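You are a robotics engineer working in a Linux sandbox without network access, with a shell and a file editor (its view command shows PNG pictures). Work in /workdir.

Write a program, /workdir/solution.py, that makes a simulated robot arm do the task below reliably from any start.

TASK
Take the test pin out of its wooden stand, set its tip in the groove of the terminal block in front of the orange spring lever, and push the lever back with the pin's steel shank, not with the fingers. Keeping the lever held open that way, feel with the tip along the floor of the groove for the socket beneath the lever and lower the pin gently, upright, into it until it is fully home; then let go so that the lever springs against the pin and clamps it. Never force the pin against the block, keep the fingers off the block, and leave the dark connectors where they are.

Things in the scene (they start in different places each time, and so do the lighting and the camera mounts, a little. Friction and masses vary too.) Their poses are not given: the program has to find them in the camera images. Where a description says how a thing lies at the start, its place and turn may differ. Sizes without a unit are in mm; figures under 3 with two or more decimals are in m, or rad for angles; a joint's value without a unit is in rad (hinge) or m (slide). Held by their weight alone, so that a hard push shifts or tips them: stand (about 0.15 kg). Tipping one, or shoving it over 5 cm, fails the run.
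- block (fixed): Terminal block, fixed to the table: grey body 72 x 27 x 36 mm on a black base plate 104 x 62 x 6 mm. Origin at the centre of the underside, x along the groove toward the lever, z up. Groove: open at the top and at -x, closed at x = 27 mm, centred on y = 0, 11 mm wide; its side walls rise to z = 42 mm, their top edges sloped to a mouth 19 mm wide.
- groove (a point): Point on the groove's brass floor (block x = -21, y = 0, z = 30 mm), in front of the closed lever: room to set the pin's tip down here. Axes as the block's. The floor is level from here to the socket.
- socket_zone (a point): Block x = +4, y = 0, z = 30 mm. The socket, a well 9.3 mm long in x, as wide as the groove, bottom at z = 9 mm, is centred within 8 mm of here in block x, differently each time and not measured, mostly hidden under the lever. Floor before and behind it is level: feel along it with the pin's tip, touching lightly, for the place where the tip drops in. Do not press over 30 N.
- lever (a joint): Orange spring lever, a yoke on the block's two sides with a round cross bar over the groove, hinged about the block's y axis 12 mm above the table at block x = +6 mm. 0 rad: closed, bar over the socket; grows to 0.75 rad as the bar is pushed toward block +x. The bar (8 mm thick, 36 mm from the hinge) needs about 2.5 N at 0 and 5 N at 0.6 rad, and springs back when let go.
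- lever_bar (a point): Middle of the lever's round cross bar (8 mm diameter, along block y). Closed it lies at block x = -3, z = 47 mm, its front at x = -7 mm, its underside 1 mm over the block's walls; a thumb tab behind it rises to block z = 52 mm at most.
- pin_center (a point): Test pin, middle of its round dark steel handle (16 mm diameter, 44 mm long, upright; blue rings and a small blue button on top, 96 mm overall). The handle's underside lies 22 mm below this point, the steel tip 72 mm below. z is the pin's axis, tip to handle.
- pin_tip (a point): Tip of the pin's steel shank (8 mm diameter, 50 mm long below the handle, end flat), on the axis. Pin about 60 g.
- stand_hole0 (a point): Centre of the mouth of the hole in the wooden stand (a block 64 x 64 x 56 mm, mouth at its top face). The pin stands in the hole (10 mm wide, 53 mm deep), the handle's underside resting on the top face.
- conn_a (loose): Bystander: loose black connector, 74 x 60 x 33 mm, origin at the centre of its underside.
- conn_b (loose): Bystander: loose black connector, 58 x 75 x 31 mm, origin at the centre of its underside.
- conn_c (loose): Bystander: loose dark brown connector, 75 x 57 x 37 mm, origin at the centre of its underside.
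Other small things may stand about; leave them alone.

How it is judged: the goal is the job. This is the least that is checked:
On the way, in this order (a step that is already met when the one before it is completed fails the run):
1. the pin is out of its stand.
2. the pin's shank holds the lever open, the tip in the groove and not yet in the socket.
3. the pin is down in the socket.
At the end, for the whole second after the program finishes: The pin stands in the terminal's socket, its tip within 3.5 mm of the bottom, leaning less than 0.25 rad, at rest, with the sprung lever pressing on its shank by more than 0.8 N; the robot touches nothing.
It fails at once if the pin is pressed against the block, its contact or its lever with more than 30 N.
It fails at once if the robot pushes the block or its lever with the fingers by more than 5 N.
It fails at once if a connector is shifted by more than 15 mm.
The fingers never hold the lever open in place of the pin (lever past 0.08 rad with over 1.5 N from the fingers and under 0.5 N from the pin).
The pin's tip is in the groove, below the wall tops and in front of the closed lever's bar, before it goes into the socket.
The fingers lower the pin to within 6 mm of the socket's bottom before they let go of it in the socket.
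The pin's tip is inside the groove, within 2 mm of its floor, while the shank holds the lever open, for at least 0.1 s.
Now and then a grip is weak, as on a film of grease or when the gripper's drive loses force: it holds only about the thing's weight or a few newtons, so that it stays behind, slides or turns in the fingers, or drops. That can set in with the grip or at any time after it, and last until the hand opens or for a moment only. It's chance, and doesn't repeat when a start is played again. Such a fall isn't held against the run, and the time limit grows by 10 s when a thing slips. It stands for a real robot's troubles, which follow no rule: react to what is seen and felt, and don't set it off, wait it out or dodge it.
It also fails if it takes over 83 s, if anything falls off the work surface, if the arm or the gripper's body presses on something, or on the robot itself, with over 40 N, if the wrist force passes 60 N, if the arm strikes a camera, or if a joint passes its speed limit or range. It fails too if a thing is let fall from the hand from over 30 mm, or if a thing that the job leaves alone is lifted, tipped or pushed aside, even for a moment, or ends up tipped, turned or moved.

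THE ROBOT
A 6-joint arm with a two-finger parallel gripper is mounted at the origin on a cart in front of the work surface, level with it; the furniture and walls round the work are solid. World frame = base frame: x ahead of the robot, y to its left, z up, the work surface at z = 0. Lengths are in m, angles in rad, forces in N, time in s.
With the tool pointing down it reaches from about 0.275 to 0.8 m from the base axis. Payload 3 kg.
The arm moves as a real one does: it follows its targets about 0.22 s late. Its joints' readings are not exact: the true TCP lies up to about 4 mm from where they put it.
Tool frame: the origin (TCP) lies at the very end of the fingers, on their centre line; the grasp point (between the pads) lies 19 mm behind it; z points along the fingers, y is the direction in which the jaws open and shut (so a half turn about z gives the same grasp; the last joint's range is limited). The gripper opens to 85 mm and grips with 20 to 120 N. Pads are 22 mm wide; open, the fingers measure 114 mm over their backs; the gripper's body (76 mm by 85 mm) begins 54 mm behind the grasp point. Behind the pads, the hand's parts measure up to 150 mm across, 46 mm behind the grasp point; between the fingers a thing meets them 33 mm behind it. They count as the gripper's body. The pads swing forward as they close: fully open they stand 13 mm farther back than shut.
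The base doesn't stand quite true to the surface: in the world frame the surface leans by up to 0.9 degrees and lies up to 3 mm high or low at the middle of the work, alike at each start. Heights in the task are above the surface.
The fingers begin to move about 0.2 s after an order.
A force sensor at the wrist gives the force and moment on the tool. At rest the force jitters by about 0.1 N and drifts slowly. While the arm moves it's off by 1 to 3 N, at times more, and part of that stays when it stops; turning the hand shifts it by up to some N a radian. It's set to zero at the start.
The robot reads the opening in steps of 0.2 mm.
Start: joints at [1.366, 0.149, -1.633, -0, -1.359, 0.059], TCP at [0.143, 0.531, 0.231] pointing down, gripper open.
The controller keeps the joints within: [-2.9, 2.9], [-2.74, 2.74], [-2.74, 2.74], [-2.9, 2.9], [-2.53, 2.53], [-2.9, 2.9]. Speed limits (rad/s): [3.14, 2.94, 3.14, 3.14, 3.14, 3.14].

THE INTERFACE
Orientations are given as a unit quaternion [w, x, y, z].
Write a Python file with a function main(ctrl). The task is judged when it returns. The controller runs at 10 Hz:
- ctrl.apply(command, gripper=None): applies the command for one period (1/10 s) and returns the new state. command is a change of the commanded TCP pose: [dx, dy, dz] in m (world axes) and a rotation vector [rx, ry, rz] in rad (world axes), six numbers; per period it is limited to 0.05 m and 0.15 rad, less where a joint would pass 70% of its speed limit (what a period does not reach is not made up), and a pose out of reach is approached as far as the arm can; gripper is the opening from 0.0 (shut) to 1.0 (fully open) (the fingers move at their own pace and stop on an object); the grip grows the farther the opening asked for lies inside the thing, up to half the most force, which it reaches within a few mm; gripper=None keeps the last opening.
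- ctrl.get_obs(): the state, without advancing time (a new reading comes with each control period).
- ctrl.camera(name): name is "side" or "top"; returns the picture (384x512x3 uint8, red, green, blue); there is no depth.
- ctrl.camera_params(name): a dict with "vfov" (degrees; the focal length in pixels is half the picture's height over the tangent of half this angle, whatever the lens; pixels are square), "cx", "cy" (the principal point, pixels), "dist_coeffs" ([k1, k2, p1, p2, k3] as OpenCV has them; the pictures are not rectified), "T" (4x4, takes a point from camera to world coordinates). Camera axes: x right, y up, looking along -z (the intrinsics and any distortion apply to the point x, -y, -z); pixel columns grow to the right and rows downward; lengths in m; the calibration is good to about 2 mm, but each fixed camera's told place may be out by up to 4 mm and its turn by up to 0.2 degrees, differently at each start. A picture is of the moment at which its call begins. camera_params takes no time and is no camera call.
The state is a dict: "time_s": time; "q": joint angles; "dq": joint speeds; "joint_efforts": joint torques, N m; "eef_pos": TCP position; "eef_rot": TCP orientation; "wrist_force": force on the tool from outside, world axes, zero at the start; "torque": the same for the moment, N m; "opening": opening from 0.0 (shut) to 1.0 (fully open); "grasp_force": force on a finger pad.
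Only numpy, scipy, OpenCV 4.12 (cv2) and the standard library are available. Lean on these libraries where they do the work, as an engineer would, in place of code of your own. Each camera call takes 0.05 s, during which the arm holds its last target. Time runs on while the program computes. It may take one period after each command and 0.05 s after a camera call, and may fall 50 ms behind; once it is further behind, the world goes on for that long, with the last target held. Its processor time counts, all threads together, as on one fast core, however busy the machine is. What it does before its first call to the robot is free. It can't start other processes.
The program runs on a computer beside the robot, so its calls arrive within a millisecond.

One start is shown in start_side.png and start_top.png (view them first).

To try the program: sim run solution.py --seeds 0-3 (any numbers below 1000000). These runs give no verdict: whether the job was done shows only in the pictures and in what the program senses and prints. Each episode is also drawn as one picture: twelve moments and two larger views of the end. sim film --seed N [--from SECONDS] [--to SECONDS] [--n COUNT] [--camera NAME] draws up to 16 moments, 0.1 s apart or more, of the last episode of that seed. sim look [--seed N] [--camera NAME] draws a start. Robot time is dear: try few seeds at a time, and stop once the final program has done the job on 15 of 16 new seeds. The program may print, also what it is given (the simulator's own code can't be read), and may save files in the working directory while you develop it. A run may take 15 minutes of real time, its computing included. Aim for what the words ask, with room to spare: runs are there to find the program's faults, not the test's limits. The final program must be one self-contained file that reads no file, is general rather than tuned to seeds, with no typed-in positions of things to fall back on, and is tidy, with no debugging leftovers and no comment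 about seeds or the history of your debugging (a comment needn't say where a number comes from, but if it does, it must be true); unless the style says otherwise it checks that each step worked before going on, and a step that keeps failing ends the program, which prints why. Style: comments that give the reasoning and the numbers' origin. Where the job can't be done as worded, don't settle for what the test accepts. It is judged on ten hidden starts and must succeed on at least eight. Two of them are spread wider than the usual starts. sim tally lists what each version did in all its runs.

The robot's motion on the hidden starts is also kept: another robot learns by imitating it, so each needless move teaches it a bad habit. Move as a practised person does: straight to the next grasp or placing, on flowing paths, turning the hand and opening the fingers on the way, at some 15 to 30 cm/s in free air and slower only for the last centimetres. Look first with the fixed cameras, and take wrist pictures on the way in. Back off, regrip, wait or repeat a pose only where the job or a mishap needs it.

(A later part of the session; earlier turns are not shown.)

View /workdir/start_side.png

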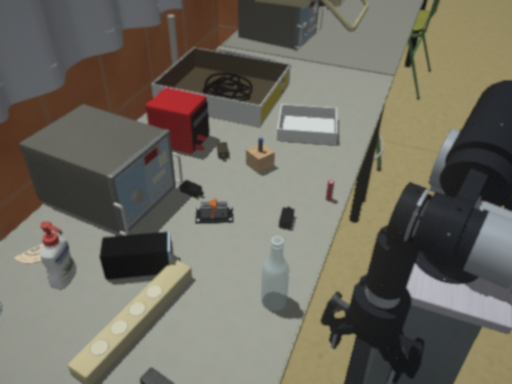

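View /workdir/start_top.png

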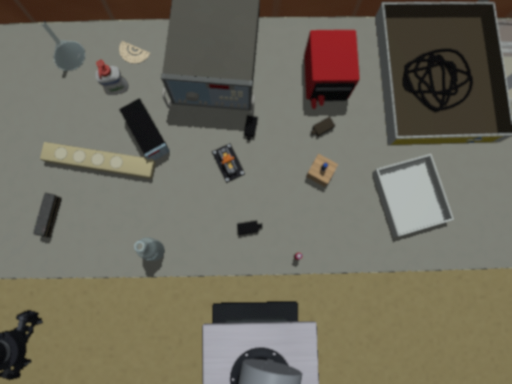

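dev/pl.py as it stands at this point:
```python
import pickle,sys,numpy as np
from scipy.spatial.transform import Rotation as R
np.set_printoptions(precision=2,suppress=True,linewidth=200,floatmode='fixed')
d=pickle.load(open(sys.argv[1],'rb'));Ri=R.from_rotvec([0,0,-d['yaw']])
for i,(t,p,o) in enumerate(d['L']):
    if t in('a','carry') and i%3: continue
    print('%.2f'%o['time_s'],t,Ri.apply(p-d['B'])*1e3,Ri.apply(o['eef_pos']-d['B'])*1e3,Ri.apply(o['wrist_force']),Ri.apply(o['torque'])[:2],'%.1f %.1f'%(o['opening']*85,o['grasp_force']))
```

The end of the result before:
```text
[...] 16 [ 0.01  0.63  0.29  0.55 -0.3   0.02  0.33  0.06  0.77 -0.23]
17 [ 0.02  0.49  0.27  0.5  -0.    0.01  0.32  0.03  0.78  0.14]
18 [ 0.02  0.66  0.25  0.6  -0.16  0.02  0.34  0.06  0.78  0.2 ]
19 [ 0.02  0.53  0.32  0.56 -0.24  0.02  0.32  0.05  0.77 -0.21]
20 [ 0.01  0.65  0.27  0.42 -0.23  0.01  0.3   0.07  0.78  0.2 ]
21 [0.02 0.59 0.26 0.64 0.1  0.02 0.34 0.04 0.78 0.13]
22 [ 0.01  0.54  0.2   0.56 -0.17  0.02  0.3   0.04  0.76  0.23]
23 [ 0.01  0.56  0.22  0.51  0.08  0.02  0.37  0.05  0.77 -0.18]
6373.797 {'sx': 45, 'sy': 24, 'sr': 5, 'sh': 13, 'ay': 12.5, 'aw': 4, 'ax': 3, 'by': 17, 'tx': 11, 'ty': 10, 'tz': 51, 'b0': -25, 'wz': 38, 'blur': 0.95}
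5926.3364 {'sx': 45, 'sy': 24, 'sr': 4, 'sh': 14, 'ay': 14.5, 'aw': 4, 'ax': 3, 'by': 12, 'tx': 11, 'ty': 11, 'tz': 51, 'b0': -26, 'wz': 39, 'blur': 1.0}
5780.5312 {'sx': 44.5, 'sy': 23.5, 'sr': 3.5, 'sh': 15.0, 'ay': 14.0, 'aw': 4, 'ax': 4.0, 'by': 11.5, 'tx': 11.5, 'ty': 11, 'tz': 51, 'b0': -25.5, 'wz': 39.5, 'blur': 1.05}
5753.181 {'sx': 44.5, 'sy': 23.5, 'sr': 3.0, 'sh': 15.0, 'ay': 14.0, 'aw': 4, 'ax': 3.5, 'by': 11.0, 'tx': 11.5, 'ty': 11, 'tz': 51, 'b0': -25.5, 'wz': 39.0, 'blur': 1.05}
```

```bash
cd /workdir; cat > solution.py <<'E'
"""Move the test pin from its stand into the socket of the spring terminal."""
import cv2
import numpy as np
from scipy.spatial.transform import Rotation

cv2.setNumThreads(1)  # processor time is charged for all threads together

MM = 1e-3
DT = 0.1
UP = np.array([0.0, 0.0, 1.0])
FLAT = np.array([1.0, 1.0, 0.0])

BASE_TURN = Rotation.from_rotvec([0.008, 0.0, 0.0])
BASE_SHIFT = np.array([0.0, 0.0, 0.0]) * MM

TIP_IN_STAND = 6 * MM
FLOOR = 30 * MM
SOCKET_DEPTH = 21 * MM
GRIP_HEIGHT = 62 * MM
OPEN = 40 / 85
SHUT = 0.0


class Failure(Exception):
    """A step did not work and there is no safe way to go on."""


def turn(yaw):
    return Rotation.from_rotvec(yaw * UP)


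def unit(v):
    return v / np.linalg.norm(v)


# ---------------------------------------------------------------- models
BLACK, GREY, STEEL = (30, 30, 32), (85, 85, 88), (160, 160, 165)
BRASS, ORANGE, WOOD = (170, 135, 60), (200, 100, 40), (175, 135, 90)
BLUE, DARK = (45, 75, 160), (50, 50, 55)


def prism(outline, sweep, colour):
    a = np.array(outline, float) * MM
    b = a + np.array(sweep) * MM
    middle = (a + b).mean(0) / 2
    sides = [np.array([a[i - 1], a[i], b[i], b[i - 1]]) for i in range(len(a))]
    patches = []
    for face in [a, b] + sides:
        normal = np.cross(face[1] - face[0], face[2] - face[1])
        patches.append((face, normal * np.sign(normal @ (face[0] - middle)), colour))
    return patches


def box(x0, x1, y0, y1, z0, z1, colour):
    return prism([(x0, y0, z0), (x1, y0, z0), (x1, y1, z0), (x0, y1, z0)], (0, 0, z1 - z0), colour)


def rod(a, b, radius, colour):
    """A cylinder is only a few pixels wide, so it is drawn as one patch."""
    across = np.linalg.svd([np.subtract(b, a)])[2][1:]
    angles = np.arange(12) * np.pi / 6
    ring = radius * np.c_[np.cos(angles), np.sin(angles)] @ across
    return [(np.vstack([a + ring, b + ring]) * MM, None, colour)]


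def block_model(near):
    def wall(s):
        section = [(5.5, 6), (13.5, 6), (13.5, 42), (9.5, 42), (5.5, 38)]
        return prism([(-36, s * y, z) for y, z in section], (72, 0, 0), GREY)

    def yoke_arm(s):
        section = [(2.5, 9), (9.5, 10), (0.5, 48), (-6.5, 46)]
        return prism([(x, s * 14, z) for x, z in section], (0, s * 4, 0), ORANGE)

    patches = box(-52, 52, -31, 31, 0, 6, BLACK)
    for x in (-44.5, 44.5):
        for y in (-23.5, 23.5):
            patches += rod((x, y, 6), (x, y, 12), 3.5, STEEL)
    patches += yoke_arm(-near) + wall(-near)
    patches += box(-36, -26, -5.5, 5.5, 6, 30, GREY) + box(-26, 27, -5.5, 5.5, 29, 30, BRASS)
    patches += box(27, 36, -9.5, 9.5, 30, 42, GREY) + wall(near)
    patches += box(-3, 11.5, -11, 11, 47, 51, ORANGE) + rod((-3, -14, 47), (-3, 14, 47), 4, ORANGE)
    return patches + yoke_arm(near)


def handle_model(z):
    bands = [(0, 3, 8, BLUE), (3, 41, 8, DARK), (41, 44, 8, BLUE), (44, 46, 5, BLUE)]
    return [rod((0, 0, z + a), (0, 0, z + b), r, colour)[0] for a, b, r, colour in bands]


BLOCK = {near: block_model(near) for near in (-1, 1)}
STAND = dict.fromkeys((-1, 1), box(-32, 32, -32, 32, 0, 56, WOOD) + handle_model(56))


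# ---------------------------------------------------------------- vision
class Camera:
    def __init__(self, ctrl, name):
        self.ctrl, self.name = ctrl, name
        params = ctrl.camera_params(name)
        self.shoot()
        focal = len(self.image) / 2 / np.tan(np.radians(params["vfov"]) / 2)
        self.K = np.array([[focal, 0, params["cx"]], [0, focal, params["cy"]], [0, 0, 1]])
        self.dist = np.asarray(params["dist_coeffs"], float)
        T = np.asarray(params["T"])
        self.pos = BASE_TURN.apply(T[:3, 3]) + BASE_SHIFT
        self.R = BASE_TURN.as_matrix() @ T[:3, :3] * [1, -1, -1]

    def shoot(self):
        self.image = self.ctrl.camera(self.name).astype(np.float32)

    def project(self, points):
        local = (np.reshape(points, (-1, 3)) - self.pos) @ self.R
        return cv2.projectPoints(local, np.zeros(3), np.zeros(3), self.K, self.dist)[0][:, 0]

    def at_height(self, pixel, z):
        x, y = cv2.undistortPoints(np.array([[pixel]], float), self.K, self.dist)[0, 0]
        ray = self.R @ [x, y, 1]
        return self.pos + ray * (z - self.pos[2]) / ray[2]


def orangeness(image):
    r, g, b = cv2.split(image)
    score = np.minimum(np.minimum(2 * (r - g), 4 * (g - b)), r - b).clip(0) / (r + 20)
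    score = cv2.morphologyEx(score, cv2.MORPH_TOPHAT, np.ones((11, 11), np.uint8))
    return cv2.GaussianBlur(score, (0, 0), 1.5)


def blueness(image):
    r, g, b = cv2.split(image)
    return (b - np.maximum(r, g)).clip(0) / (b + 20)


def find_spot(cameras, measure, z, least, what, away_from=None):
    grid = np.mgrid[0.25:0.8:0.008, -0.5:0.5:0.008].reshape(2, -1).T
    if away_from is not None:
        grid = grid[np.linalg.norm(grid - away_from[:2], axis=1) > 0.075]
    grid = np.c_[grid, np.full(len(grid), z)]
    views = []
    for camera in cameras:
        score = measure(camera.image)
        u, v = np.rint(camera.project(grid)).astype(int).clip(8, np.subtract(score.shape[::-1], 9)).T
        views.append((score, u, v, cv2.dilate(score, np.ones((9, 9), np.uint8))[v, u]))
    both = np.min([view[3] for view in views], axis=0)
    if both.max() < least:
        raise Failure(f"cannot see {what}")
    best = both.argmax()
    spots = []
    for camera, (score, u, v, _) in zip(cameras, views):
        u0, v0 = u[best] - 8, v[best] - 8
        window = score[v0:v0 + 17, u0:u0 + 17]
        m = cv2.moments((window - window.max() / 2).clip(0))
        spots.append(camera.at_height((u0 + m["m10"] / m["m00"], v0 + m["m01"] / m["m00"]), z))
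    return spots


def fit_model(camera, model, pose, rounds=8, shade=1.0, dbg=None):
    fine = 4
    pose = np.array(pose, float)
    eye = turn(-pose[3]).apply(camera.pos - pose[:3])
    patches = [p for p in model[1 if eye[1] > 0 else -1] if p[1] is None or p[1] @ (eye - p[0][0]) > 0]
    corners = np.vstack([p[0] for p in patches])
    cuts = np.cumsum([len(p[0]) for p in patches])[:-1]
    count = len(patches) + 1

    def pixels(at):
        return camera.project(turn(at[3]).apply(corners) + at[:3])

    low = np.maximum(pixels(pose).min(0).astype(int) - 5, 0)
    high = np.minimum(pixels(pose).max(0).astype(int) + 7, camera.image.shape[1::-1])
    w, h = high - low
    seen = camera.image[low[1]:high[1], low[0]:high[0]]
    table = np.median(np.vstack([seen[0], seen[-1], seen[:, 0], seen[:, -1]]), axis=0)
    mix = np.float32(np.eye(3) - (1 - shade) * np.outer(unit(table), unit(table))) / np.float32(shade ** 0.5)
    seen = seen.reshape(-1, 3) @ mix
    usual = np.float32([table] + [p[2] for p in patches]) @ mix
    bins = ((np.arange(h * fine) // fine)[:, None] * w + np.arange(w * fine) // fine) * count

    def labels(at):
        canvas = np.zeros((h * fine, w * fine), np.uint8)
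        points = np.rint(((pixels(at) - low + 0.5) * fine - 0.5) * 16).astype(np.int32)
        for i, polygon in enumerate(np.split(points, cuts)):
            cv2.fillConvexPoly(canvas, cv2.convexHull(polygon), i + 1, shift=4)
        return canvas

    def blur(picture):
        return cv2.GaussianBlur(picture, (7, 7), 1.0).reshape(w * h, -1)

    def paint(at, colours):
        return blur(cv2.resize(colours.take(labels(at), 0), (w, h), interpolation=cv2.INTER_AREA))

    steps = np.diag([0.8 * MM, 0.8 * MM, 0, 0.025])[[0, 1, 3]]
    weights = np.ones(w * h, np.float32)
    for remaining in range(rounds, -1, -1):
        cover = np.bincount((bins + labels(pose)).ravel(), minlength=w * h * count)
        cover = blur(np.float32(cover.reshape(h, w, count)) / fine ** 2)
        for _ in range(2):
            weighted = cover.T * weights
            normal = weighted @ cover + 0.1 * np.eye(count, dtype=np.float32)
            colours = np.linalg.solve(normal, weighted @ seen + 0.1 * usual)
            residual = seen - cover @ colours
            weights = 1 / (1 + (residual ** 2).mean(1) / 10 ** 2)
        if not remaining:
            break
        slopes = np.stack([paint(pose + s, colours) - paint(pose - s, colours) for s in steps], 2) / 2
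        slopes = slopes.reshape(w * h, -1)
        slopes = (slopes - cover @ np.linalg.solve(normal, weighted @ slopes)).reshape(-1, len(steps))
        root = np.sqrt(np.repeat(weights, 3))
        move = np.linalg.lstsq(slopes * root[:, None], residual.ravel() * root, rcond=None)[0]
        pose += move.clip(-3, 3) @ steps
        if abs(move).max() < 0.08:
            break
    if dbg is not None: dbg.append(np.vstack([cv2.resize(np.clip(x,0,255).reshape(h,w,3).astype('u1'),(200,200),interpolation=cv2.INTER_CUBIC) for x in(seen@np.linalg.inv(mix),cover@colours@np.linalg.inv(mix),128+2*residual)]))
    return pose, -np.log(weights).mean()


def locate(cameras, model, spots, yaws, shade):
    starts = [np.r_[spots[0] * FLAT, yaw] for yaw in yaws]
    yaw = min(starts, key=lambda s: fit_model(cameras[0], model, s, 0, shade)[1])[3]
    return yaw


def survey(cameras):
    top = cameras[0]
    spots = find_spot(cameras, blueness, 100 * MM, 0.13, "the pin's blue top")
    yaw = locate(cameras, STAND, spots, np.radians(np.arange(0, 90, 15)), 0.15)
    stands = [fit_model(c, STAND, np.r_[s * FLAT, yaw], shade=0.15)[0] for c, s in zip(cameras, spots)]
    blue = spots
    spots = find_spot(cameras, orangeness, 47 * MM, 0.25, "the orange lever", away_from=spots[0])
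    plate = np.mgrid[-48:49:8, -27:28:9, 6:7].reshape(3, -1).T * MM

    def brightness(yaw):
        where = np.float32([top.project(turn(yaw).apply(plate) + spots[0] * FLAT)])
        return cv2.remap(top.image, where, None, cv2.INTER_LINEAR).mean()

    yaw = min(np.radians(np.arange(-90, 90, 5)), key=brightness)
    ways = [[fit_model(c, BLOCK, np.r_[s * FLAT, yaw + flip]) for c, s in zip(cameras, spots)] for flip in (0, np.pi)]
    blocks = [pose for pose, _ in min(ways, key=lambda fits: sum(cost for _, cost in fits))]
    return np.array(stands), np.array(blocks), np.array(blue)


# ---------------------------------------------------------------- arm
AXES = np.array([[0, 0, 1], [0, 1, 0], [0, -1, 0], [0, 0, 1], [0, -1, 0], [0, 0, 1]], float)
LINKS = np.array([[0, 0, 282.99], [0, 0, 376.83], [0, 18.08, 504.30], [0, -50.44, 0], [0, 0, 318.57], [0, 0, 0]]) * MM
WIND_UP = np.array([5.5, 5.0, 4.8, 0.0, 4.0, 0.0]) * 1e-3


def kinematics(q):
    pos, rot, axes, pivots = BASE_SHIFT, BASE_TURN.as_matrix(), [], []
    for axis, link, angle in zip(AXES, LINKS, q):
        axes.append(rot @ axis)
        pivots.append(pos)
        rot = rot @ cv2.Rodrigues(axis * angle)[0]
        pos = pos + rot @ link
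    return pos, Rotation.from_matrix(rot * [-1, -1, 1]), np.c_[np.cross(axes, pos - pivots), axes].T


class Arm:
    def __init__(self, ctrl):
        self.ctrl = ctrl
        self.force_zero = np.zeros(3)
        self.readings = []
        self.read(ctrl.get_obs())
        self.q = np.array(self.obs["q"])
        self.goal, self.goal_rot, _ = kinematics(self.q)
        self.sent = self.goal, self.goal_rot
        self.sense = np.zeros(6)
        self.boost = np.zeros(6)

    def read(self, obs):
        self.obs = obs
        self.pos = BASE_TURN.apply(obs["eef_pos"]) + BASE_SHIFT
        self.readings.append(BASE_TURN.apply(obs["wrist_force"]))

    @property
    def force(self):
        return self.readings[-1] - self.force_zero

    def tare(self):
        self.force_zero = np.median(self.readings[-5:], axis=0)

    def step(self, goal, rot=None, gripper=None):
        self.goal = goal
        if rot is not None:
            self.goal_rot = rot
        before = self.q
        for _ in range(3):
            pos, rot, jacobian = kinematics(self.q)
            self.q = self.q + np.linalg.solve(jacobian, np.r_[goal - pos, (self.goal_rot * rot.inv()).as_rotvec()])
        sense = np.clip(self.sense + (self.q - before) / 0.2e-3, -1, 1)
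        keep = np.interp(np.linalg.norm(self.force), [4, 5.5], [0.62, 1])
        self.boost = keep * self.boost + (sense - self.sense) * WIND_UP
        self.sense = sense
        pos, rot, _ = kinematics(self.q + self.boost)
        change = [pos - self.sent[0], (rot * self.sent[1].inv()).as_rotvec()]
        self.sent = pos, rot
        self.read(self.ctrl.apply(BASE_TURN.inv().apply(change).ravel(), gripper))

    def hold(self, periods, gripper=None):
        for _ in range(periods):
            self.step(self.goal, gripper=gripper)


def flowing_path(points, radii, speed=0.28, accel=0.5, end_speed=0.0):
    t = np.linspace(0, 1, 30)[:, None]
    line = [points[0]]
    for before, corner, after, radius in zip(points, points[1:], points[2:], radii):
        a, b = corner + radius * unit(before - corner), corner + radius * unit(after - corner)
        line.extend((1 - t) ** 2 * a + 2 * t * (1 - t) * corner + t ** 2 * b)
    line = np.array(line + [points[-1]])
    along = np.r_[0, np.cumsum(np.linalg.norm(np.diff(line, axis=0), axis=1))]
    s = np.linspace(0, along[-1], 1000)
    v = np.sqrt(np.minimum(2 * accel * s, end_speed ** 2 + accel * (s[-1] - s))).clip(max=speed)
    time = np.r_[0, np.cumsum(2 * np.diff(s) / (v[1:] + v[:-1]))]
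    s = np.interp(np.linspace(0, time[-1], int(np.ceil(time[-1] / DT)) + 1)[1:], time, s)
    return np.stack([np.interp(s, along, axis) for axis in line.T], 1)


def beyond(value, band):
    return value - np.clip(value, -band, band)


class Job:
    def __init__(self, ctrl):
        self.cameras = [Camera(ctrl, "top"), Camera(ctrl, "side")]
        self.stands, self.blocks, self.blue = survey(self.cameras)
        self.stand = self.stands.mean(0)[:3]
        self.block = self.blocks.mean(0)[:3]
        self.yaw = self.blocks.mean(0)[3]
        self.arm = Arm(ctrl)
        self.to_tip = np.zeros(3)

    @property
    def tip(self):
        return turn(-self.yaw).apply(self.arm.pos + self.to_tip - self.block) / MM

    @property
    def aim(self):
        return turn(-self.yaw).apply(self.arm.goal + self.to_tip - self.block) / MM

    @property
    def force(self):
        return turn(-self.yaw).apply(self.arm.force)

    def hand_for(self, tip):
        return self.block + turn(self.yaw).apply(np.multiply(tip, MM)) - self.to_tip

    def nudge(self, dx, dz):
        dy = np.clip(0.06 * beyond(self.force[1], 0.8), -0.4, 0.4)
        self.arm.step(self.hand_for(self.aim + [dx, dy, dz]))

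    def reach(self):
        arm = self.arm
        start = arm.goal_rot
        grasps = [turn(self.yaw + s * np.pi / 2) * Rotation.from_rotvec([np.pi, 0, 0]) for s in (1, -1)]
        swing = min(((g * start.inv()).as_rotvec() for g in grasps), key=np.linalg.norm)
        path = flowing_path([arm.goal, self.stand + 0.265 * UP, self.stand + GRIP_HEIGHT * UP], [0.12])
        for i, point in enumerate(path):
            share = min(1, (i + 1) / (0.7 * len(path)))
            arm.step(point, Rotation.from_rotvec(swing * share ** 2 * (3 - 2 * share)) * start, OPEN)
        arm.hold(1)

    def grip(self):
        arm = self.arm
        for _ in range(12):
            arm.hold(1, SHUT)
            if arm.obs["grasp_force"] > 30:
                break
        self.to_tip = self.stand + TIP_IN_STAND * UP - arm.pos

    def carry(self):
        arm = self.arm
        path = flowing_path([arm.goal, arm.goal + 0.095 * UP, self.hand_for([-28, 0, 101]), self.hand_for([-27, 0, 46])],
                            [0.04, 0.04], end_speed=0.012, accel=0.4)
        for point in path:
            arm.step(point)

    def set_down(self):
        for i in range(80):
            if i == 3:
                self.arm.tare()
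            fz = self.force[2] if i >= 3 else 0
            if fz > 2 and self.tip[2] < 34:
                return
            dz = np.interp(self.aim[2], [31, 34], [0.3, 1.2]) * np.interp(fz, [1.5, 5, 10], [1, 0, -0.3])
            self.nudge(0.55 * dz * (self.aim[0] < -14), -dz)
            if self.tip[2] < 25:
                raise Failure("slip")
        raise Failure("no floor")

    def slide(self):
        floor = [self.tip[2]]
        for _ in range(200):
            fx, _, fz = self.force
            if self.tip[2] < np.median(floor[-8:]) - 1.2:
                self.floor = np.median(floor[-8:])
                return
            if self.tip[0] > 19 or fx < -14:
                raise Failure("no socket")
            dx = np.interp(self.aim[0], [-10, -7], [0.9, 0.45])
            if fz > 1.8 or self.tip[0] < -8:
                floor.append(self.tip[2])
                self.nudge(dx, np.clip(0.02 * (fz - 5), -0.2, 0.2))
            else:
                self.nudge(0.1, -0.25)
        raise Failure("no socket")

    def insert(self):
        for _ in range(100):
            fx, _, fz = self.force
            depth = self.floor - self.tip[2]
            if depth > 19 and fz > 5:
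                return
            if depth > 25:
                raise Failure("slip in socket")
            lever = 3 + 0.1 * (self.tip[0] + 11)
            dz = np.interp(self.floor - self.aim[2], [17, 20], [1.2, 0.3]) * np.interp(fz, [4, 8, 14], [1, 0, -0.3])
            self.nudge(np.clip(0.06 * beyond(fx + lever, 1), -0.4, 0.4), -dz)
        raise Failure("jam")

    def release(self):
        arm = self.arm
        arm.hold(4, OPEN)
        for point in flowing_path([arm.goal, arm.goal + 0.07 * UP], []):
            arm.step(point)
        arm.hold(2)


def main(ctrl):
    try:
        job = Job(ctrl)
        job.reach()
        job.grip()
        job.carry()
        job.set_down()
        job.slide()
        job.insert()
        job.release()
    except Failure as reason:
        print(f"Stopped: {reason}")
E
cat > dev/wrap.py <<'E'

# ---- development wrapper
import pickle,sys,time
_main=main
class Spy:
    def __init__(s,c): s.c=c;s.L=[];s.pics=[];s.job=None
    def get_obs(s): return s.c.get_obs()
    def camera_params(s,n): return s.c.camera_params(n)
    def tag(s):
        f=sys._getframe(2);t=[]
        while f:
            j=f.f_locals.get('self')
            if isinstance(j,Job):
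                s.job=j
                if f.f_code.co_name not in('nudge',):t.append(f.f_code.co_name)
            f=f.f_back
        return t[0] if t else ''
    def camera(s,n):
        o=s.c.get_obs();im=s.c.camera(n);s.pics.append((s.tag(),n,o,im));return im
    def apply(s,cmd,gripper=None):
        t=s.tag();j=s.job
        if 'HOOK' in globals(): cmd,gripper=HOOK(s,t,j,cmd,gripper)
        o=s.c.apply(cmd,gripper);Ri=turn(-j.yaw)
        s.L.append((t,o,j.aim,Ri.apply(BASE_TURN.apply(o['eef_pos'])+BASE_SHIFT+j.to_tip-j.block)/MM,Ri.apply(BASE_TURN.apply(o['wrist_force'])-j.arm.force_zero),Ri.apply(o['torque'])))
        if SNAP and len(s.L)%3==0 and (t=='reach' and o['eef_pos'][2]<.225 or t=='carry'): s.pics.append((t,'side',o,s.c.camera('side')))
        if 'POST' in globals(): o=POST(s,o)
        return o
def main(ctrl):
    s=Spy(ctrl)
    try:_main(s)
    finally:
        np.set_printoptions(precision=1,suppress=True,linewidth=200,floatmode='fixed')
        for n in('top','side'): s.pics.append(('end',n,ctrl.get_obs(),ctrl.camera(n)))
        f='/workdir/dev/data/r_%d.pkl'%time.time_ns()
        pickle.dump(dict(L=s.L,pics=s.pics,P={n:ctrl.camera_params(n) for n in('top','side')},job={k:v for k,v in vars(s.job).items() if isinstance(v,(np.ndarray,float))}),open(f,'wb'));print(f)
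        import itertools
        for t,g in itertools.groupby(s.L,lambda l:l[0]):
            g=list(g);F=np.array([l[4] for l in g])
            print('%-10s t=%.1f'%(t,g[-1][1]['time_s']),'tip',g[-1][3],'Fmin',F.min(0),'Fmax',F.max(0),'grip %.0f..%.0f'%(min(l[1]['grasp_force'] for l in g),g[-1][1]['grasp_force']))
E
cat > dev/go.sh <<'E'
#!/bin/bash
# go.sh seeds [snap] [hookfile]
cd /workdir; (cat solution.py; echo "SNAP=${2:-0}"; cat dev/wrap.py $3) > dev/run.py
sim run dev/run.py --seeds $1 > dev/last.log; cat dev/last.log >> dev/all.log
python3 - <<'P'
import re,os
t=open('dev/last.log').read()
for b in re.split(r'(?m)^(?=seed \d+:)',t):
    m=re.match(r'seed (\d+):.*?(/workdir\S+pkl)',b,re.S)
    if m: os.rename(m[2],'dev/data/r%s.pkl'%m[1])
P
grep -v pkl dev/last.log | sed 's/peaks (.*limit)//'
E
cat > dev/pl.py <<'E'
import pickle,sys,numpy as np
np.set_printoptions(precision=1,suppress=True,linewidth=200,floatmode='fixed')
d=pickle.load(open('/workdir/dev/data/r%s.pkl'%sys.argv[1],'rb'))
for t,o,a,p,f,m in d['L']:
    if float(sys.argv[2])<=o['time_s']<=float(sys.argv[3]): print('%.1f'%o['time_s'],t[:5],'%.1f %.1f %.1f | %.1f %.1f %.2f | %.1f %.1f %.1f'%(*a,*p,*f),'| %.1f %.0f'%(o['opening']*85,o['grasp_force']))
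E
chmod +x dev/go.sh; time dev/go.sh 2-5 1
```

```text
seed 2: ran (20.45 s, 0.1 s of it while the program computed)
  : {'wrist_N': 11.82, 'joint_speed': 0.17}
  printed:
    reach      t=3.5 tip [-100.2  318.3   64.4] Fmin [-1.9 -1.6 -1.4] Fmax [1.7 1.1 2.3] grip 0..0
    grip       t=3.9 tip [-100.0  318.5   62.9] Fmin [-0.5 -0.5  0.3] Fmax [ 0.2 -0.1  8.8] grip 0..58
    carry      t=7.0 tip [-27.2   0.3  51.8] Fmin [-1.3 -1.4 -1.9] Fmax [1.1 1.7 9.0] grip 58..58
    set_down   t=9.3 tip [-17.4   0.1  29.2] Fmin [-0.9 -0.6 -0.7] Fmax [0.4 0.1 3.6] grip 58..59
    slide      t=15.2 tip [ 9.1 -0.5 27.8] Fmin [-7.1 -1.1 -0.6] Fmax [-1.6  1.2 10.7] grip 59..59
    insert     t=17.4 tip [ 8.5 -0.5  8.2] Fmin [-9.2 -0.5  1.7] Fmax [-6.2  0.2  6.3] grip 59..59
    release    t=19.1 tip [10.9  0.5 76.8] Fmin [-6.9 -3.0 -0.9] Fmax [ 1.0  1.0 10.3] grip 0..0
seed 3: ran (21.63 s, 0.08 s of it while the program computed)
  : {'wrist_N': 12.58, 'joint_speed': 0.27}
  printed:
    reach      t=5.0 tip [ -24.3 -317.1   64.4] Fmin [-2.6 -1.2 -2.2] Fmax [1.6 1.6 1.5] grip 0..0
    grip       t=5.4 tip [ -24.1 -317.2   62.9] Fmin [-0.6 -0.4 -0.6] Fmax [0.2 0.0 7.2] grip 0..58
    carry      t=8.4 tip [-27.3  -0.9  51.7] Fmin [-1.3 -1.6 -3.0] Fmax [1.4 1.3 7.9] grip 58..58
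    set_down   t=11.4 tip [-17.9  -1.7  30.5] Fmin [-3.2 -5.8 -1.2] Fmax [ 1.8  0.2 12.8] grip 58..59
    slide      t=16.3 tip [ 5.4 -2.1 29.2] Fmin [-6.3 -1.3  1.1] Fmax [-1.6  1.1  9.4] grip 59..59
    insert     t=18.6 tip [ 4.9 -2.0  9.6] Fmin [-9.9 -0.6  1.9] Fmax [-5.6  0.4  5.3] grip 59..59
    release    t=20.2 tip [ 6.2 -1.7 78.1] Fmin [-6.3 -1.2 -0.1] Fmax [ 1.2 -0.0  7.9] grip 0..0
seed 4: ran (20.41 s, 0.11 s of it while the program computed)
  : {'wrist_N': 10.36, 'joint_speed': 0.19}
  printed:
    reach      t=3.8 tip [-145.7  247.2   64.4] Fmin [-0.9 -1.4 -2.0] Fmax [1.3 1.8 1.6] grip 0..0
    grip       t=4.2 tip [-145.5  247.3   62.8] Fmin [-0.1 -0.4 -0.3] Fmax [-0.0  0.2  8.2] grip 0..58
    carry      t=7.0 tip [-27.6   0.4  52.9] Fmin [-1.3 -0.9 -2.2] Fmax [1.4 1.7 8.6] grip 58..58
    set_down   t=9.4 tip [-17.5  -0.5  29.5] Fmin [-1.9 -2.7 -1.1] Fmax [0.7 0.5 4.1] grip 58..59
    slide      t=15.1 tip [ 8.7 -1.1 28.0] Fmin [-7.3 -0.9  1.4] Fmax [-2.1  0.7  8.7] grip 59..59
    insert     t=17.4 tip [ 8.2 -1.0  8.6] Fmin [-10.3  -0.7   1.5] Fmax [-6.0 -0.1  5.7] grip 59..59
    release    t=19.0 tip [ 9.5 -0.6 77.0] Fmin [-7.0 -1.4 -1.0] Fmax [0.1 0.1 8.5] grip 0..0
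seed 5: ran (12.16 s, 0.11 s of it while the program computed)
  : {'wrist_N': 8.35, 'joint_speed': 0.18}
  printed:
    Stopped: slip
    reach      t=3.6 tip [-189.8  273.4   64.8] Fmin [-2.7 -2.4 -0.9] Fmax [1.7 1.7 1.9] grip 0..0
    grip       t=4.0 tip [-189.7  273.6   62.9] Fmin [ 0.0 -1.0 -0.3] Fmax [ 0.5 -0.0  8.2] grip 0..59
    carry      t=7.0 tip [-27.7   0.4  52.7] Fmin [-2.0 -0.8 -1.5] Fmax [1.7 1.7 8.6] grip 0..0
    set_down   t=10.8 tip [-15.0  -0.0  25.0] Fmin [-0.1 -0.4 -0.3] Fmax [0.4 0.4 0.5] grip 0..0
seed 2 drawn, picture: /workdir/pics/film_37_2.png
seed 3 drawn, picture: /workdir/pics/film_37_3.png
seed 4 drawn, picture: /workdir/pics/film_37_4.png
seed 5 drawn, picture: /workdir/pics/film_37_5.png
4 run

real	1m2.211s
user	0m0.074s
sys	0m0.047s
```

```bash
cd /workdir/dev; python3 pl.py 5 3.5 7.2; python3 pl.py 3 8.2 19.6; cat > sn.py <<'E'
import sys;sys.path.insert(0,'/workdir')
from solution import *
import pickle
class C:
    def __init__(s,P,ims):s.P=P;s.ims=ims
    def camera_params(s,n):return s.P[n]
    def camera(s,n):return s.ims[n]
if __name__=='__main__':
  rows=[]
  for f in sys.argv[1:]:
    d=pickle.load(open('data/r%s.pkl'%f,'rb'));c=Camera(C(d['P'],{'side':d['pics'][1][3]}),'side');r=[]
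    for t,n,o,im in d['pics'][2:]:
        if n!='side':continue
        u=c.project(BASE_TURN.apply(o['eef_pos']))[0];x,y=u.astype(int)
        im=cv2.resize(im[y-28:y+26,x-20:x+20],None,fx=4,fy=4,interpolation=cv2.INTER_CUBIC)
        cv2.circle(im,tuple(((u-[x-20,y-28]+.5)*4).astype(int).tolist()),1,(0,255,0),-1);r.append(im)
    r=(r+[r[0]*0]*12)[:12];rows.append(np.hstack(r))
  cv2.imwrite('z.png',np.vstack(rows)[...,::-1])
E
python3 sn.py 2 3 4 5
```

View /workdir/dev/z.png

View /workdir/pics/film_37_5.png

```text
3.6 reach -189.9 273.3 62.0 | -189.8 273.4 64.79 | 0.5 -0.2 0.0 | 39.9 0
3.7 grip -189.9 273.3 62.0 | -189.8 273.5 63.60 | 0.0 -0.0 -0.3 | 39.9 0
3.8 grip -189.9 273.3 62.0 | -189.7 273.5 63.07 | 0.2 -0.2 0.1 | 39.9 0
3.9 grip -189.9 273.3 62.0 | -189.7 273.5 62.89 | 0.3 -0.3 -0.0 | 26.8 0
4.0 grip -189.9 273.3 62.0 | -189.7 273.6 62.88 | 0.5 -1.0 8.2 | 14.5 59
4.1 carry -190.2 273.1 7.1 | -189.9 273.3 5.99 | 0.4 -0.7 8.6 | 14.5 59
4.2 carry -190.2 273.1 12.8 | -189.9 273.3 5.96 | 1.0 -0.1 3.3 | 14.5 58
4.3 carry -190.2 273.1 22.5 | -190.5 272.5 7.69 | 0.1 0.8 -0.9 | 15.7 6
4.4 carry -190.2 273.1 36.0 | -189.4 273.8 20.14 | -0.1 0.8 0.4 | 15.7 2
4.5 carry -190.2 273.1 53.4 | -189.6 275.0 29.30 | -0.4 0.1 -0.4 | 15.7 1
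4.6 carry -189.3 271.8 74.5 | -190.4 275.0 41.29 | 0.4 0.9 -1.5 | 15.5 2
4.8 carry -182.2 259.7 94.5 | -190.1 274.3 64.27 | -1.0 1.5 0.2 | 0.2 0
4.9 carry -168.7 236.9 100.2 | -186.7 268.7 78.40 | -2.0 1.4 0.8 | 0.0 0
5.0 carry -154.6 213.3 100.3 | -178.0 256.3 91.40 | -1.6 1.0 0.3 | 0.0 0
5.1 carry -140.6 189.6 100.4 | -160.7 231.6 101.04 | -0.1 1.7 0.3 | 0.0 0
5.2 carry -126.5 166.0 100.5 | -150.2 214.2 102.79 | 0.7 -0.0 0.9 | 0.0 0
5.3 carry -112.5 142.3 100.5 | -137.8 194.0 103.96 | 1.1 0.2 -0.4 | 0.0 0
5.5 carry -98.7 119.0 100.6 | -119.2 163.2 105.14 | -0.2 1.1 -1.5 | 0.0 0
5.6 carry -85.7 97.2 100.7 | -108.2 144.7 105.64 | 1.0 0.5 -0.8 | 0.0 0
5.7 carry -73.8 77.1 100.8 | -95.9 124.7 105.89 | -0.5 -0.7 -0.8 | 0.0 0
5.8 carry -62.8 58.7 100.8 | -80.3 95.3 105.62 | 0.5 -0.5 1.6 | 0.0 0
5.9 carry -52.9 41.9 100.9 | -72.1 78.9 105.46 | -0.6 -0.1 1.1 | 0.0 0
6.0 carry -43.9 26.8 100.4 | -63.3 62.3 105.96 | 0.6 -0.8 -0.1 | 0.0 0
6.2 carry -36.3 14.1 95.7 | -50.6 40.1 106.19 | 0.6 0.3 0.5 | 0.0 0
6.3 carry -31.0 5.5 86.6 | -43.2 28.4 103.20 | -0.1 0.3 0.2 | 0.0 0
6.4 carry -28.4 1.5 75.9 | -37.2 17.5 95.77 | 0.8 -0.0 -0.6 | 0.0 0
6.5 carry -27.5 0.2 66.1 | -30.0 6.9 83.68 | 1.7 -0.2 -0.4 | 0.0 0
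6.6 carry -27.2 -0.0 58.2 | -28.9 3.1 75.21 | 0.2 0.3 -0.7 | 0.0 0
6.7 carry -27.1 0.0 52.2 | -28.4 1.4 66.77 | -0.1 -0.2 0.5 | 0.0 0
6.9 carry -27.0 0.0 48.1 | -28.0 0.5 56.80 | 0.1 0.7 -0.9 | 0.0 0
7.0 carry -27.0 0.0 46.0 | -27.7 0.4 52.68 | 0.3 0.3 -0.5 | 0.0 0
7.1 set_d -26.3 0.0 44.8 | -27.3 0.4 49.63 | -0.1 -0.0 0.1 | 0.0 0
7.2 set_d -25.7 0.0 43.6 | -26.4 0.5 47.83 | -0.1 -0.3 0.1 | 0.0 0
8.3 carry -27.0 -0.0 48.1 | -27.5 -1.0 59.12 | -0.3 0.3 -0.3 | 14.5 58
8.4 carry -27.0 -0.0 46.0 | -27.3 -0.9 51.73 | -0.0 -0.5 -0.5 | 14.5 58
8.5 set_d -26.3 -0.0 44.8 | -27.0 -0.8 49.11 | -0.2 -0.2 -1.2 | 14.5 58
8.6 set_d -25.7 -0.0 43.6 | -26.2 -0.6 47.58 | -0.1 0.2 -0.9 | 14.5 58
8.7 set_d -25.0 -0.0 42.4 | -25.8 -0.5 45.98 | -0.1 0.2 -1.0 | 14.5 58
8.8 set_d -24.4 -0.0 41.2 | -25.6 -0.5 44.31 | -0.3 0.0 0.3 | 14.5 58
8.9 set_d -23.7 0.0 40.0 | -25.4 -0.4 42.65 | -0.1 -0.5 -0.1 | 14.5 58
9.0 set_d -23.0 0.0 38.8 | -24.4 -0.2 41.74 | 0.4 0.2 -0.1 | 14.5 58
9.1 set_d -22.4 0.0 37.6 | -23.4 0.0 40.82 | 0.1 -0.3 -0.2 | 14.5 58
9.2 set_d -21.7 0.0 36.4 | -22.8 0.1 39.60 | -0.1 -0.4 0.3 | 14.5 58
9.3 set_d -21.1 0.0 35.2 | -22.2 0.2 38.49 | -0.8 -2.5 3.1 | 14.5 58
9.4 set_d -20.7 -0.1 34.6 | -21.5 0.3 37.53 | -1.4 -4.6 6.5 | 14.5 59
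9.5 set_d -20.8 -0.3 34.7 | -21.0 0.4 37.14 | -3.2 -5.7 12.8 | 14.5 59
9.6 set_d -21.0 -0.6 35.0 | -21.0 0.4 37.12 | -2.4 -5.7 11.2 | 14.5 59
9.7 set_d -21.2 -0.9 35.4 | -21.0 0.4 37.12 | -2.1 -5.8 11.2 | 14.5 59
9.8 set_d -21.4 -1.2 35.7 | -21.0 0.2 37.13 | -2.6 -4.9 11.1 | 14.5 59
9.9 set_d -21.6 -1.5 36.1 | -20.9 -0.2 37.10 | -2.6 -3.5 10.6 | 14.5 59
10.0 set_d -21.8 -1.6 36.5 | -21.0 -0.4 37.01 | 0.7 -2.8 7.0 | 14.5 59
10.1 set_d -21.8 -1.7 36.6 | -21.6 -0.7 37.02 | 1.8 -2.2 3.4 | 14.5 59
10.2 set_d -21.5 -1.8 36.1 | -23.2 -1.2 37.09 | 0.7 -1.7 1.7 | 14.5 59
10.3 set_d -20.9 -1.9 34.9 | -23.7 -1.5 37.09 | 0.1 -1.2 -0.2 | 14.5 58
10.4 set_d -20.2 -1.9 33.7 | -23.7 -1.8 37.06 | -0.3 -0.4 -0.2 | 14.5 58
10.5 set_d -19.6 -1.9 32.6 | -23.8 -2.0 36.22 | -0.1 -0.2 0.5 | 14.5 58
10.6 set_d -19.2 -1.9 31.8 | -22.3 -2.0 34.41 | -0.3 -0.4 -0.3 | 14.5 58
10.7 set_d -18.9 -1.9 31.3 | -20.7 -1.8 33.32 | 0.4 -0.4 -0.2 | 14.5 58
10.8 set_d -18.7 -1.9 30.9 | -19.9 -1.8 32.45 | -0.3 -0.2 0.2 | 14.5 58
10.9 set_d -18.5 -1.9 30.6 | -19.3 -1.8 31.88 | -0.1 -0.7 0.5 | 14.5 58
11.0 set_d -18.4 -1.9 30.3 | -18.9 -1.8 31.47 | -0.2 -0.7 0.3 | 14.5 58
11.1 set_d -18.2 -1.9 30.0 | -18.6 -1.7 31.17 | 0.1 -0.8 0.1 | 14.5 58
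11.2 set_d -18.0 -1.9 29.7 | -18.4 -1.7 30.87 | -0.2 -1.0 0.5 | 14.5 58
11.3 set_d -17.9 -1.9 29.4 | -18.2 -1.7 30.57 | -0.1 -0.9 0.2 | 14.5 58
11.4 set_d -17.7 -1.9 29.1 | -17.9 -1.7 30.49 | -1.2 -1.0 3.7 | 14.5 59
11.5 slide -16.8 -1.9 29.1 | -17.7 -1.7 30.45 | -2.4 -0.9 7.0 | 14.5 59
11.6 slide -15.9 -1.9 29.1 | -17.2 -1.7 30.43 | -2.4 -1.2 7.9 | 14.5 59
11.7 slide -15.0 -2.0 29.2 | -16.4 -1.6 30.43 | -2.3 -1.0 7.8 | 14.5 59
11.8 slide -14.1 -2.0 29.2 | -15.4 -1.6 30.44 | -2.5 -1.3 7.6 | 14.5 59
11.9 slide -13.2 -2.0 29.3 | -14.4 -1.6 30.45 | -1.8 -1.1 7.6 | 14.5 59
12.0 slide -12.3 -2.0 29.3 | -13.9 -1.7 30.47 | -2.1 -0.8 7.0 | 14.5 59
12.1 slide -11.4 -2.0 29.4 | -13.0 -1.7 30.46 | -1.6 -0.7 6.8 | 14.5 59
12.2 slide -10.5 -2.0 29.4 | -12.3 -1.8 30.45 | -3.8 -0.7 8.2 | 14.5 59
12.3 slide -9.6 -2.0 29.5 | -12.0 -1.8 30.45 | -5.4 -0.4 9.4 | 14.5 59
12.4 slide -8.8 -2.0 29.6 | -11.3 -1.8 30.46 | -5.5 -0.4 8.8 | 14.5 59
12.5 slide -8.0 -2.0 29.6 | -10.4 -1.7 30.45 | -5.5 -0.4 8.6 | 14.5 59
12.6 slide -7.4 -2.0 29.7 | -9.6 -1.8 30.47 | -5.1 -0.3 8.0 | 14.5 59
12.7 slide -6.9 -2.0 29.8 | -8.9 -1.8 30.47 | -5.1 -0.2 7.4 | 14.5 59
12.8 slide -6.5 -2.0 29.8 | -8.3 -1.8 30.48 | -5.3 -0.4 7.1 | 14.5 59
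12.9 slide -6.0 -2.0 29.9 | -7.8 -1.8 30.49 | -4.8 0.1 6.7 | 14.5 59
13.0 slide -5.6 -2.0 29.9 | -7.3 -1.8 30.51 | -4.8 -0.2 6.4 | 14.5 59
13.1 slide -5.1 -2.0 29.9 | -6.9 -1.8 30.50 | -4.9 -0.2 6.4 | 14.5 59
13.2 slide -4.7 -2.0 29.9 | -6.5 -1.8 30.51 | -5.0 -0.3 5.9 | 14.5 59
13.3 slide -4.2 -2.0 30.0 | -6.0 -1.8 30.52 | -5.0 -0.2 5.8 | 14.5 59
13.4 slide -3.8 -2.0 30.0 | -5.6 -1.8 30.51 | -4.5 -0.3 5.4 | 14.5 59
13.5 slide -3.3 -2.0 30.0 | -5.4 -1.8 30.52 | -4.2 0.2 4.7 | 14.5 59
13.6 slide -2.9 -2.0 30.0 | -5.3 -1.9 30.52 | -3.9 0.8 4.5 | 14.5 59
13.7 slide -2.4 -2.0 30.0 | -5.2 -2.0 30.54 | -4.2 0.9 4.8 | 14.5 59
13.8 slide -2.0 -2.0 30.0 | -5.0 -2.0 30.54 | -4.4 1.1 5.3 | 14.5 59
13.9 slide -1.5 -2.0 30.0 | -4.7 -2.1 30.55 | -4.8 0.9 5.3 | 14.5 59
14.0 slide -1.1 -2.0 30.0 | -4.4 -2.2 30.54 | -5.1 0.9 5.6 | 14.5 59
14.1 slide -0.6 -2.0 30.0 | -3.9 -2.3 30.54 | -5.0 0.8 5.4 | 14.5 59
14.2 slide -0.2 -2.0 30.0 | -3.5 -2.3 30.52 | -4.7 0.4 5.3 | 14.5 59
14.3 slide 0.3 -2.0 30.0 | -3.1 -2.3 30.54 | -4.8 0.4 5.5 | 14.5 59
14.4 slide 0.7 -2.0 30.0 | -2.6 -2.3 30.55 | -4.5 0.2 5.3 | 14.5 59
14.5 slide 1.2 -2.0 30.0 | -2.2 -2.3 30.54 | -4.9 0.1 5.1 | 14.5 59
14.6 slide 1.6 -2.0 30.0 | -1.8 -2.3 30.51 | -5.0 -0.1 4.9 | 14.5 59
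14.7 slide 2.1 -2.0 30.0 | -1.3 -2.3 30.55 | -5.1 0.1 4.7 | 14.5 59
14.8 slide 2.5 -2.0 30.0 | -0.9 -2.3 30.53 | -5.2 -0.3 4.5 | 14.5 59
14.9 slide 3.0 -2.0 30.0 | -0.4 -2.2 30.53 | -5.1 -0.3 4.6 | 14.5 59
15.0 slide 3.4 -2.0 30.0 | 0.0 -2.3 30.51 | -5.0 -0.3 3.9 | 14.5 59
15.1 slide 3.9 -2.0 30.0 | 0.5 -2.2 30.51 | -4.7 -0.2 3.8 | 14.5 59
15.2 slide 4.3 -2.0 29.9 | 0.9 -2.2 30.50 | -5.1 -0.5 3.9 | 14.5 59
15.3 slide 4.8 -2.0 29.9 | 1.4 -2.2 30.47 | -4.7 -0.2 3.7 | 14.5 59
15.4 slide 5.2 -2.0 29.9 | 1.9 -2.2 30.47 | -4.6 -0.4 3.7 | 14.5 59
15.5 slide 5.7 -2.0 29.9 | 2.3 -2.2 30.44 | -4.5 -0.5 3.3 | 14.5 59
15.6 slide 6.1 -2.0 29.8 | 2.7 -2.2 30.41 | -4.3 -0.2 3.4 | 14.5 59
15.7 slide 6.6 -2.0 29.8 | 3.2 -2.2 30.35 | -4.1 -0.4 2.4 | 14.5 59
15.8 slide 7.0 -2.0 29.8 | 3.6 -2.2 30.23 | -3.8 -0.3 1.1 | 14.5 59
15.9 slide 7.1 -2.0 29.5 | 4.1 -2.2 30.15 | -4.1 -0.4 1.6 | 14.5 59
16.0 slide 7.2 -2.0 29.3 | 4.5 -2.2 30.09 | -4.3 -0.5 1.5 | 14.5 59
16.1 slide 7.3 -2.0 29.0 | 5.3 -2.1 29.95 | -5.9 -0.9 1.8 | 14.5 59
16.2 slide 7.8 -2.0 28.9 | 5.5 -2.1 29.58 | -6.3 -0.5 2.4 | 14.5 59
16.3 slide 8.2 -2.0 28.9 | 5.4 -2.1 29.18 | -5.8 -0.4 2.0 | 14.5 59
16.4 inser 8.2 -2.0 27.7 | 5.6 -2.1 28.88 | -7.7 -0.3 2.8 | 14.5 59
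16.5 inser 8.1 -2.0 26.5 | 5.4 -2.1 28.26 | -5.9 -0.3 1.9 | 14.5 59
16.6 inser 8.1 -2.0 25.3 | 5.6 -2.0 27.54 | -8.5 -0.3 2.8 | 14.5 59
16.7 inser 7.9 -2.0 24.1 | 5.8 -2.0 26.75 | -9.9 -0.5 2.9 | 14.5 59
16.8 inser 7.7 -2.0 22.9 | 5.8 -2.0 25.73 | -9.3 0.0 2.7 | 14.5 59
16.9 inser 7.4 -2.0 21.7 | 5.6 -2.0 24.28 | -9.0 0.4 3.1 | 14.5 59
17.0 inser 7.2 -2.0 20.5 | 5.5 -2.0 23.08 | -8.5 -0.1 3.2 | 14.5 59
17.1 inser 7.1 -2.0 19.3 | 5.4 -2.0 21.91 | -8.1 -0.1 2.6 | 14.5 59
17.2 inser 6.9 -2.0 18.1 | 5.3 -2.0 20.73 | -7.6 -0.4 2.5 | 14.5 59
17.3 inser 6.8 -2.0 16.9 | 5.3 -2.0 19.55 | -7.6 -0.4 2.5 | 14.5 59
17.4 inser 6.7 -2.0 15.7 | 5.2 -2.0 18.36 | -7.7 -0.2 2.4 | 14.5 59
17.5 inser 6.6 -2.0 14.5 | 5.2 -2.0 17.21 | -7.4 -0.4 2.1 | 14.5 59
17.6 inser 6.4 -2.0 13.3 | 5.1 -2.0 16.03 | -6.9 -0.4 2.4 | 14.5 59
17.7 inser 6.4 -2.0 12.1 | 5.1 -2.0 14.84 | -6.5 -0.1 2.3 | 14.5 59
17.8 inser 6.3 -2.0 11.3 | 5.0 -2.0 13.67 | -6.8 0.2 2.3 | 14.5 59
17.9 inser 6.2 -2.0 10.8 | 5.0 -2.0 12.64 | -6.4 -0.1 2.1 | 14.5 59
18.0 inser 6.2 -2.0 10.4 | 4.9 -2.0 11.80 | -6.5 -0.5 2.3 | 14.5 59
18.1 inser 6.1 -2.0 10.1 | 4.9 -2.0 11.19 | -6.2 -0.6 2.1 | 14.5 59
18.2 inser 6.1 -2.0 9.8 | 4.9 -2.0 10.74 | -6.0 -0.5 2.2 | 14.5 59
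18.3 inser 6.1 -2.0 9.5 | 4.9 -2.0 10.38 | -5.9 -0.2 2.5 | 14.5 59
18.4 inser 6.1 -2.0 9.2 | 4.9 -2.0 10.08 | -5.9 -0.4 2.3 | 14.5 59
18.5 inser 6.0 -2.0 8.9 | 4.9 -2.0 9.77 | -5.6 -0.5 1.9 | 14.5 59
18.6 inser 6.0 -2.0 8.6 | 4.9 -2.0 9.58 | -6.4 -0.5 5.3 | 14.5 59
18.7 relea 6.0 -2.0 8.6 | 4.9 -2.0 9.54 | -6.3 -0.4 6.9 | 14.5 59
18.8 relea 6.0 -2.0 8.6 | 4.9 -2.0 9.56 | -6.3 -0.5 7.9 | 14.5 59
18.9 relea 6.0 -2.0 8.6 | 6.2 -1.3 9.08 | -0.3 -0.5 -0.1 | 27.7 0
19.0 relea 6.0 -2.0 8.6 | 4.8 0.3 7.74 | -0.1 -0.2 0.9 | 39.7 0
19.1 relea 6.0 -2.0 10.7 | 3.9 1.1 7.16 | 0.2 -0.0 0.7 | 39.9 0
19.2 relea 6.0 -2.0 17.0 | 3.9 1.2 7.15 | 0.3 -0.3 0.7 | 39.9 0
19.3 relea 6.0 -2.0 27.5 | 2.5 0.9 9.55 | -0.3 -0.6 -0.1 | 39.9 0
19.4 relea 6.0 -2.0 40.8 | 4.0 1.1 18.35 | -0.3 -0.4 0.5 | 39.9 0
19.5 relea 6.0 -2.0 52.3 | 5.6 1.2 29.96 | 1.2 -0.5 0.5 | 39.9 0
```

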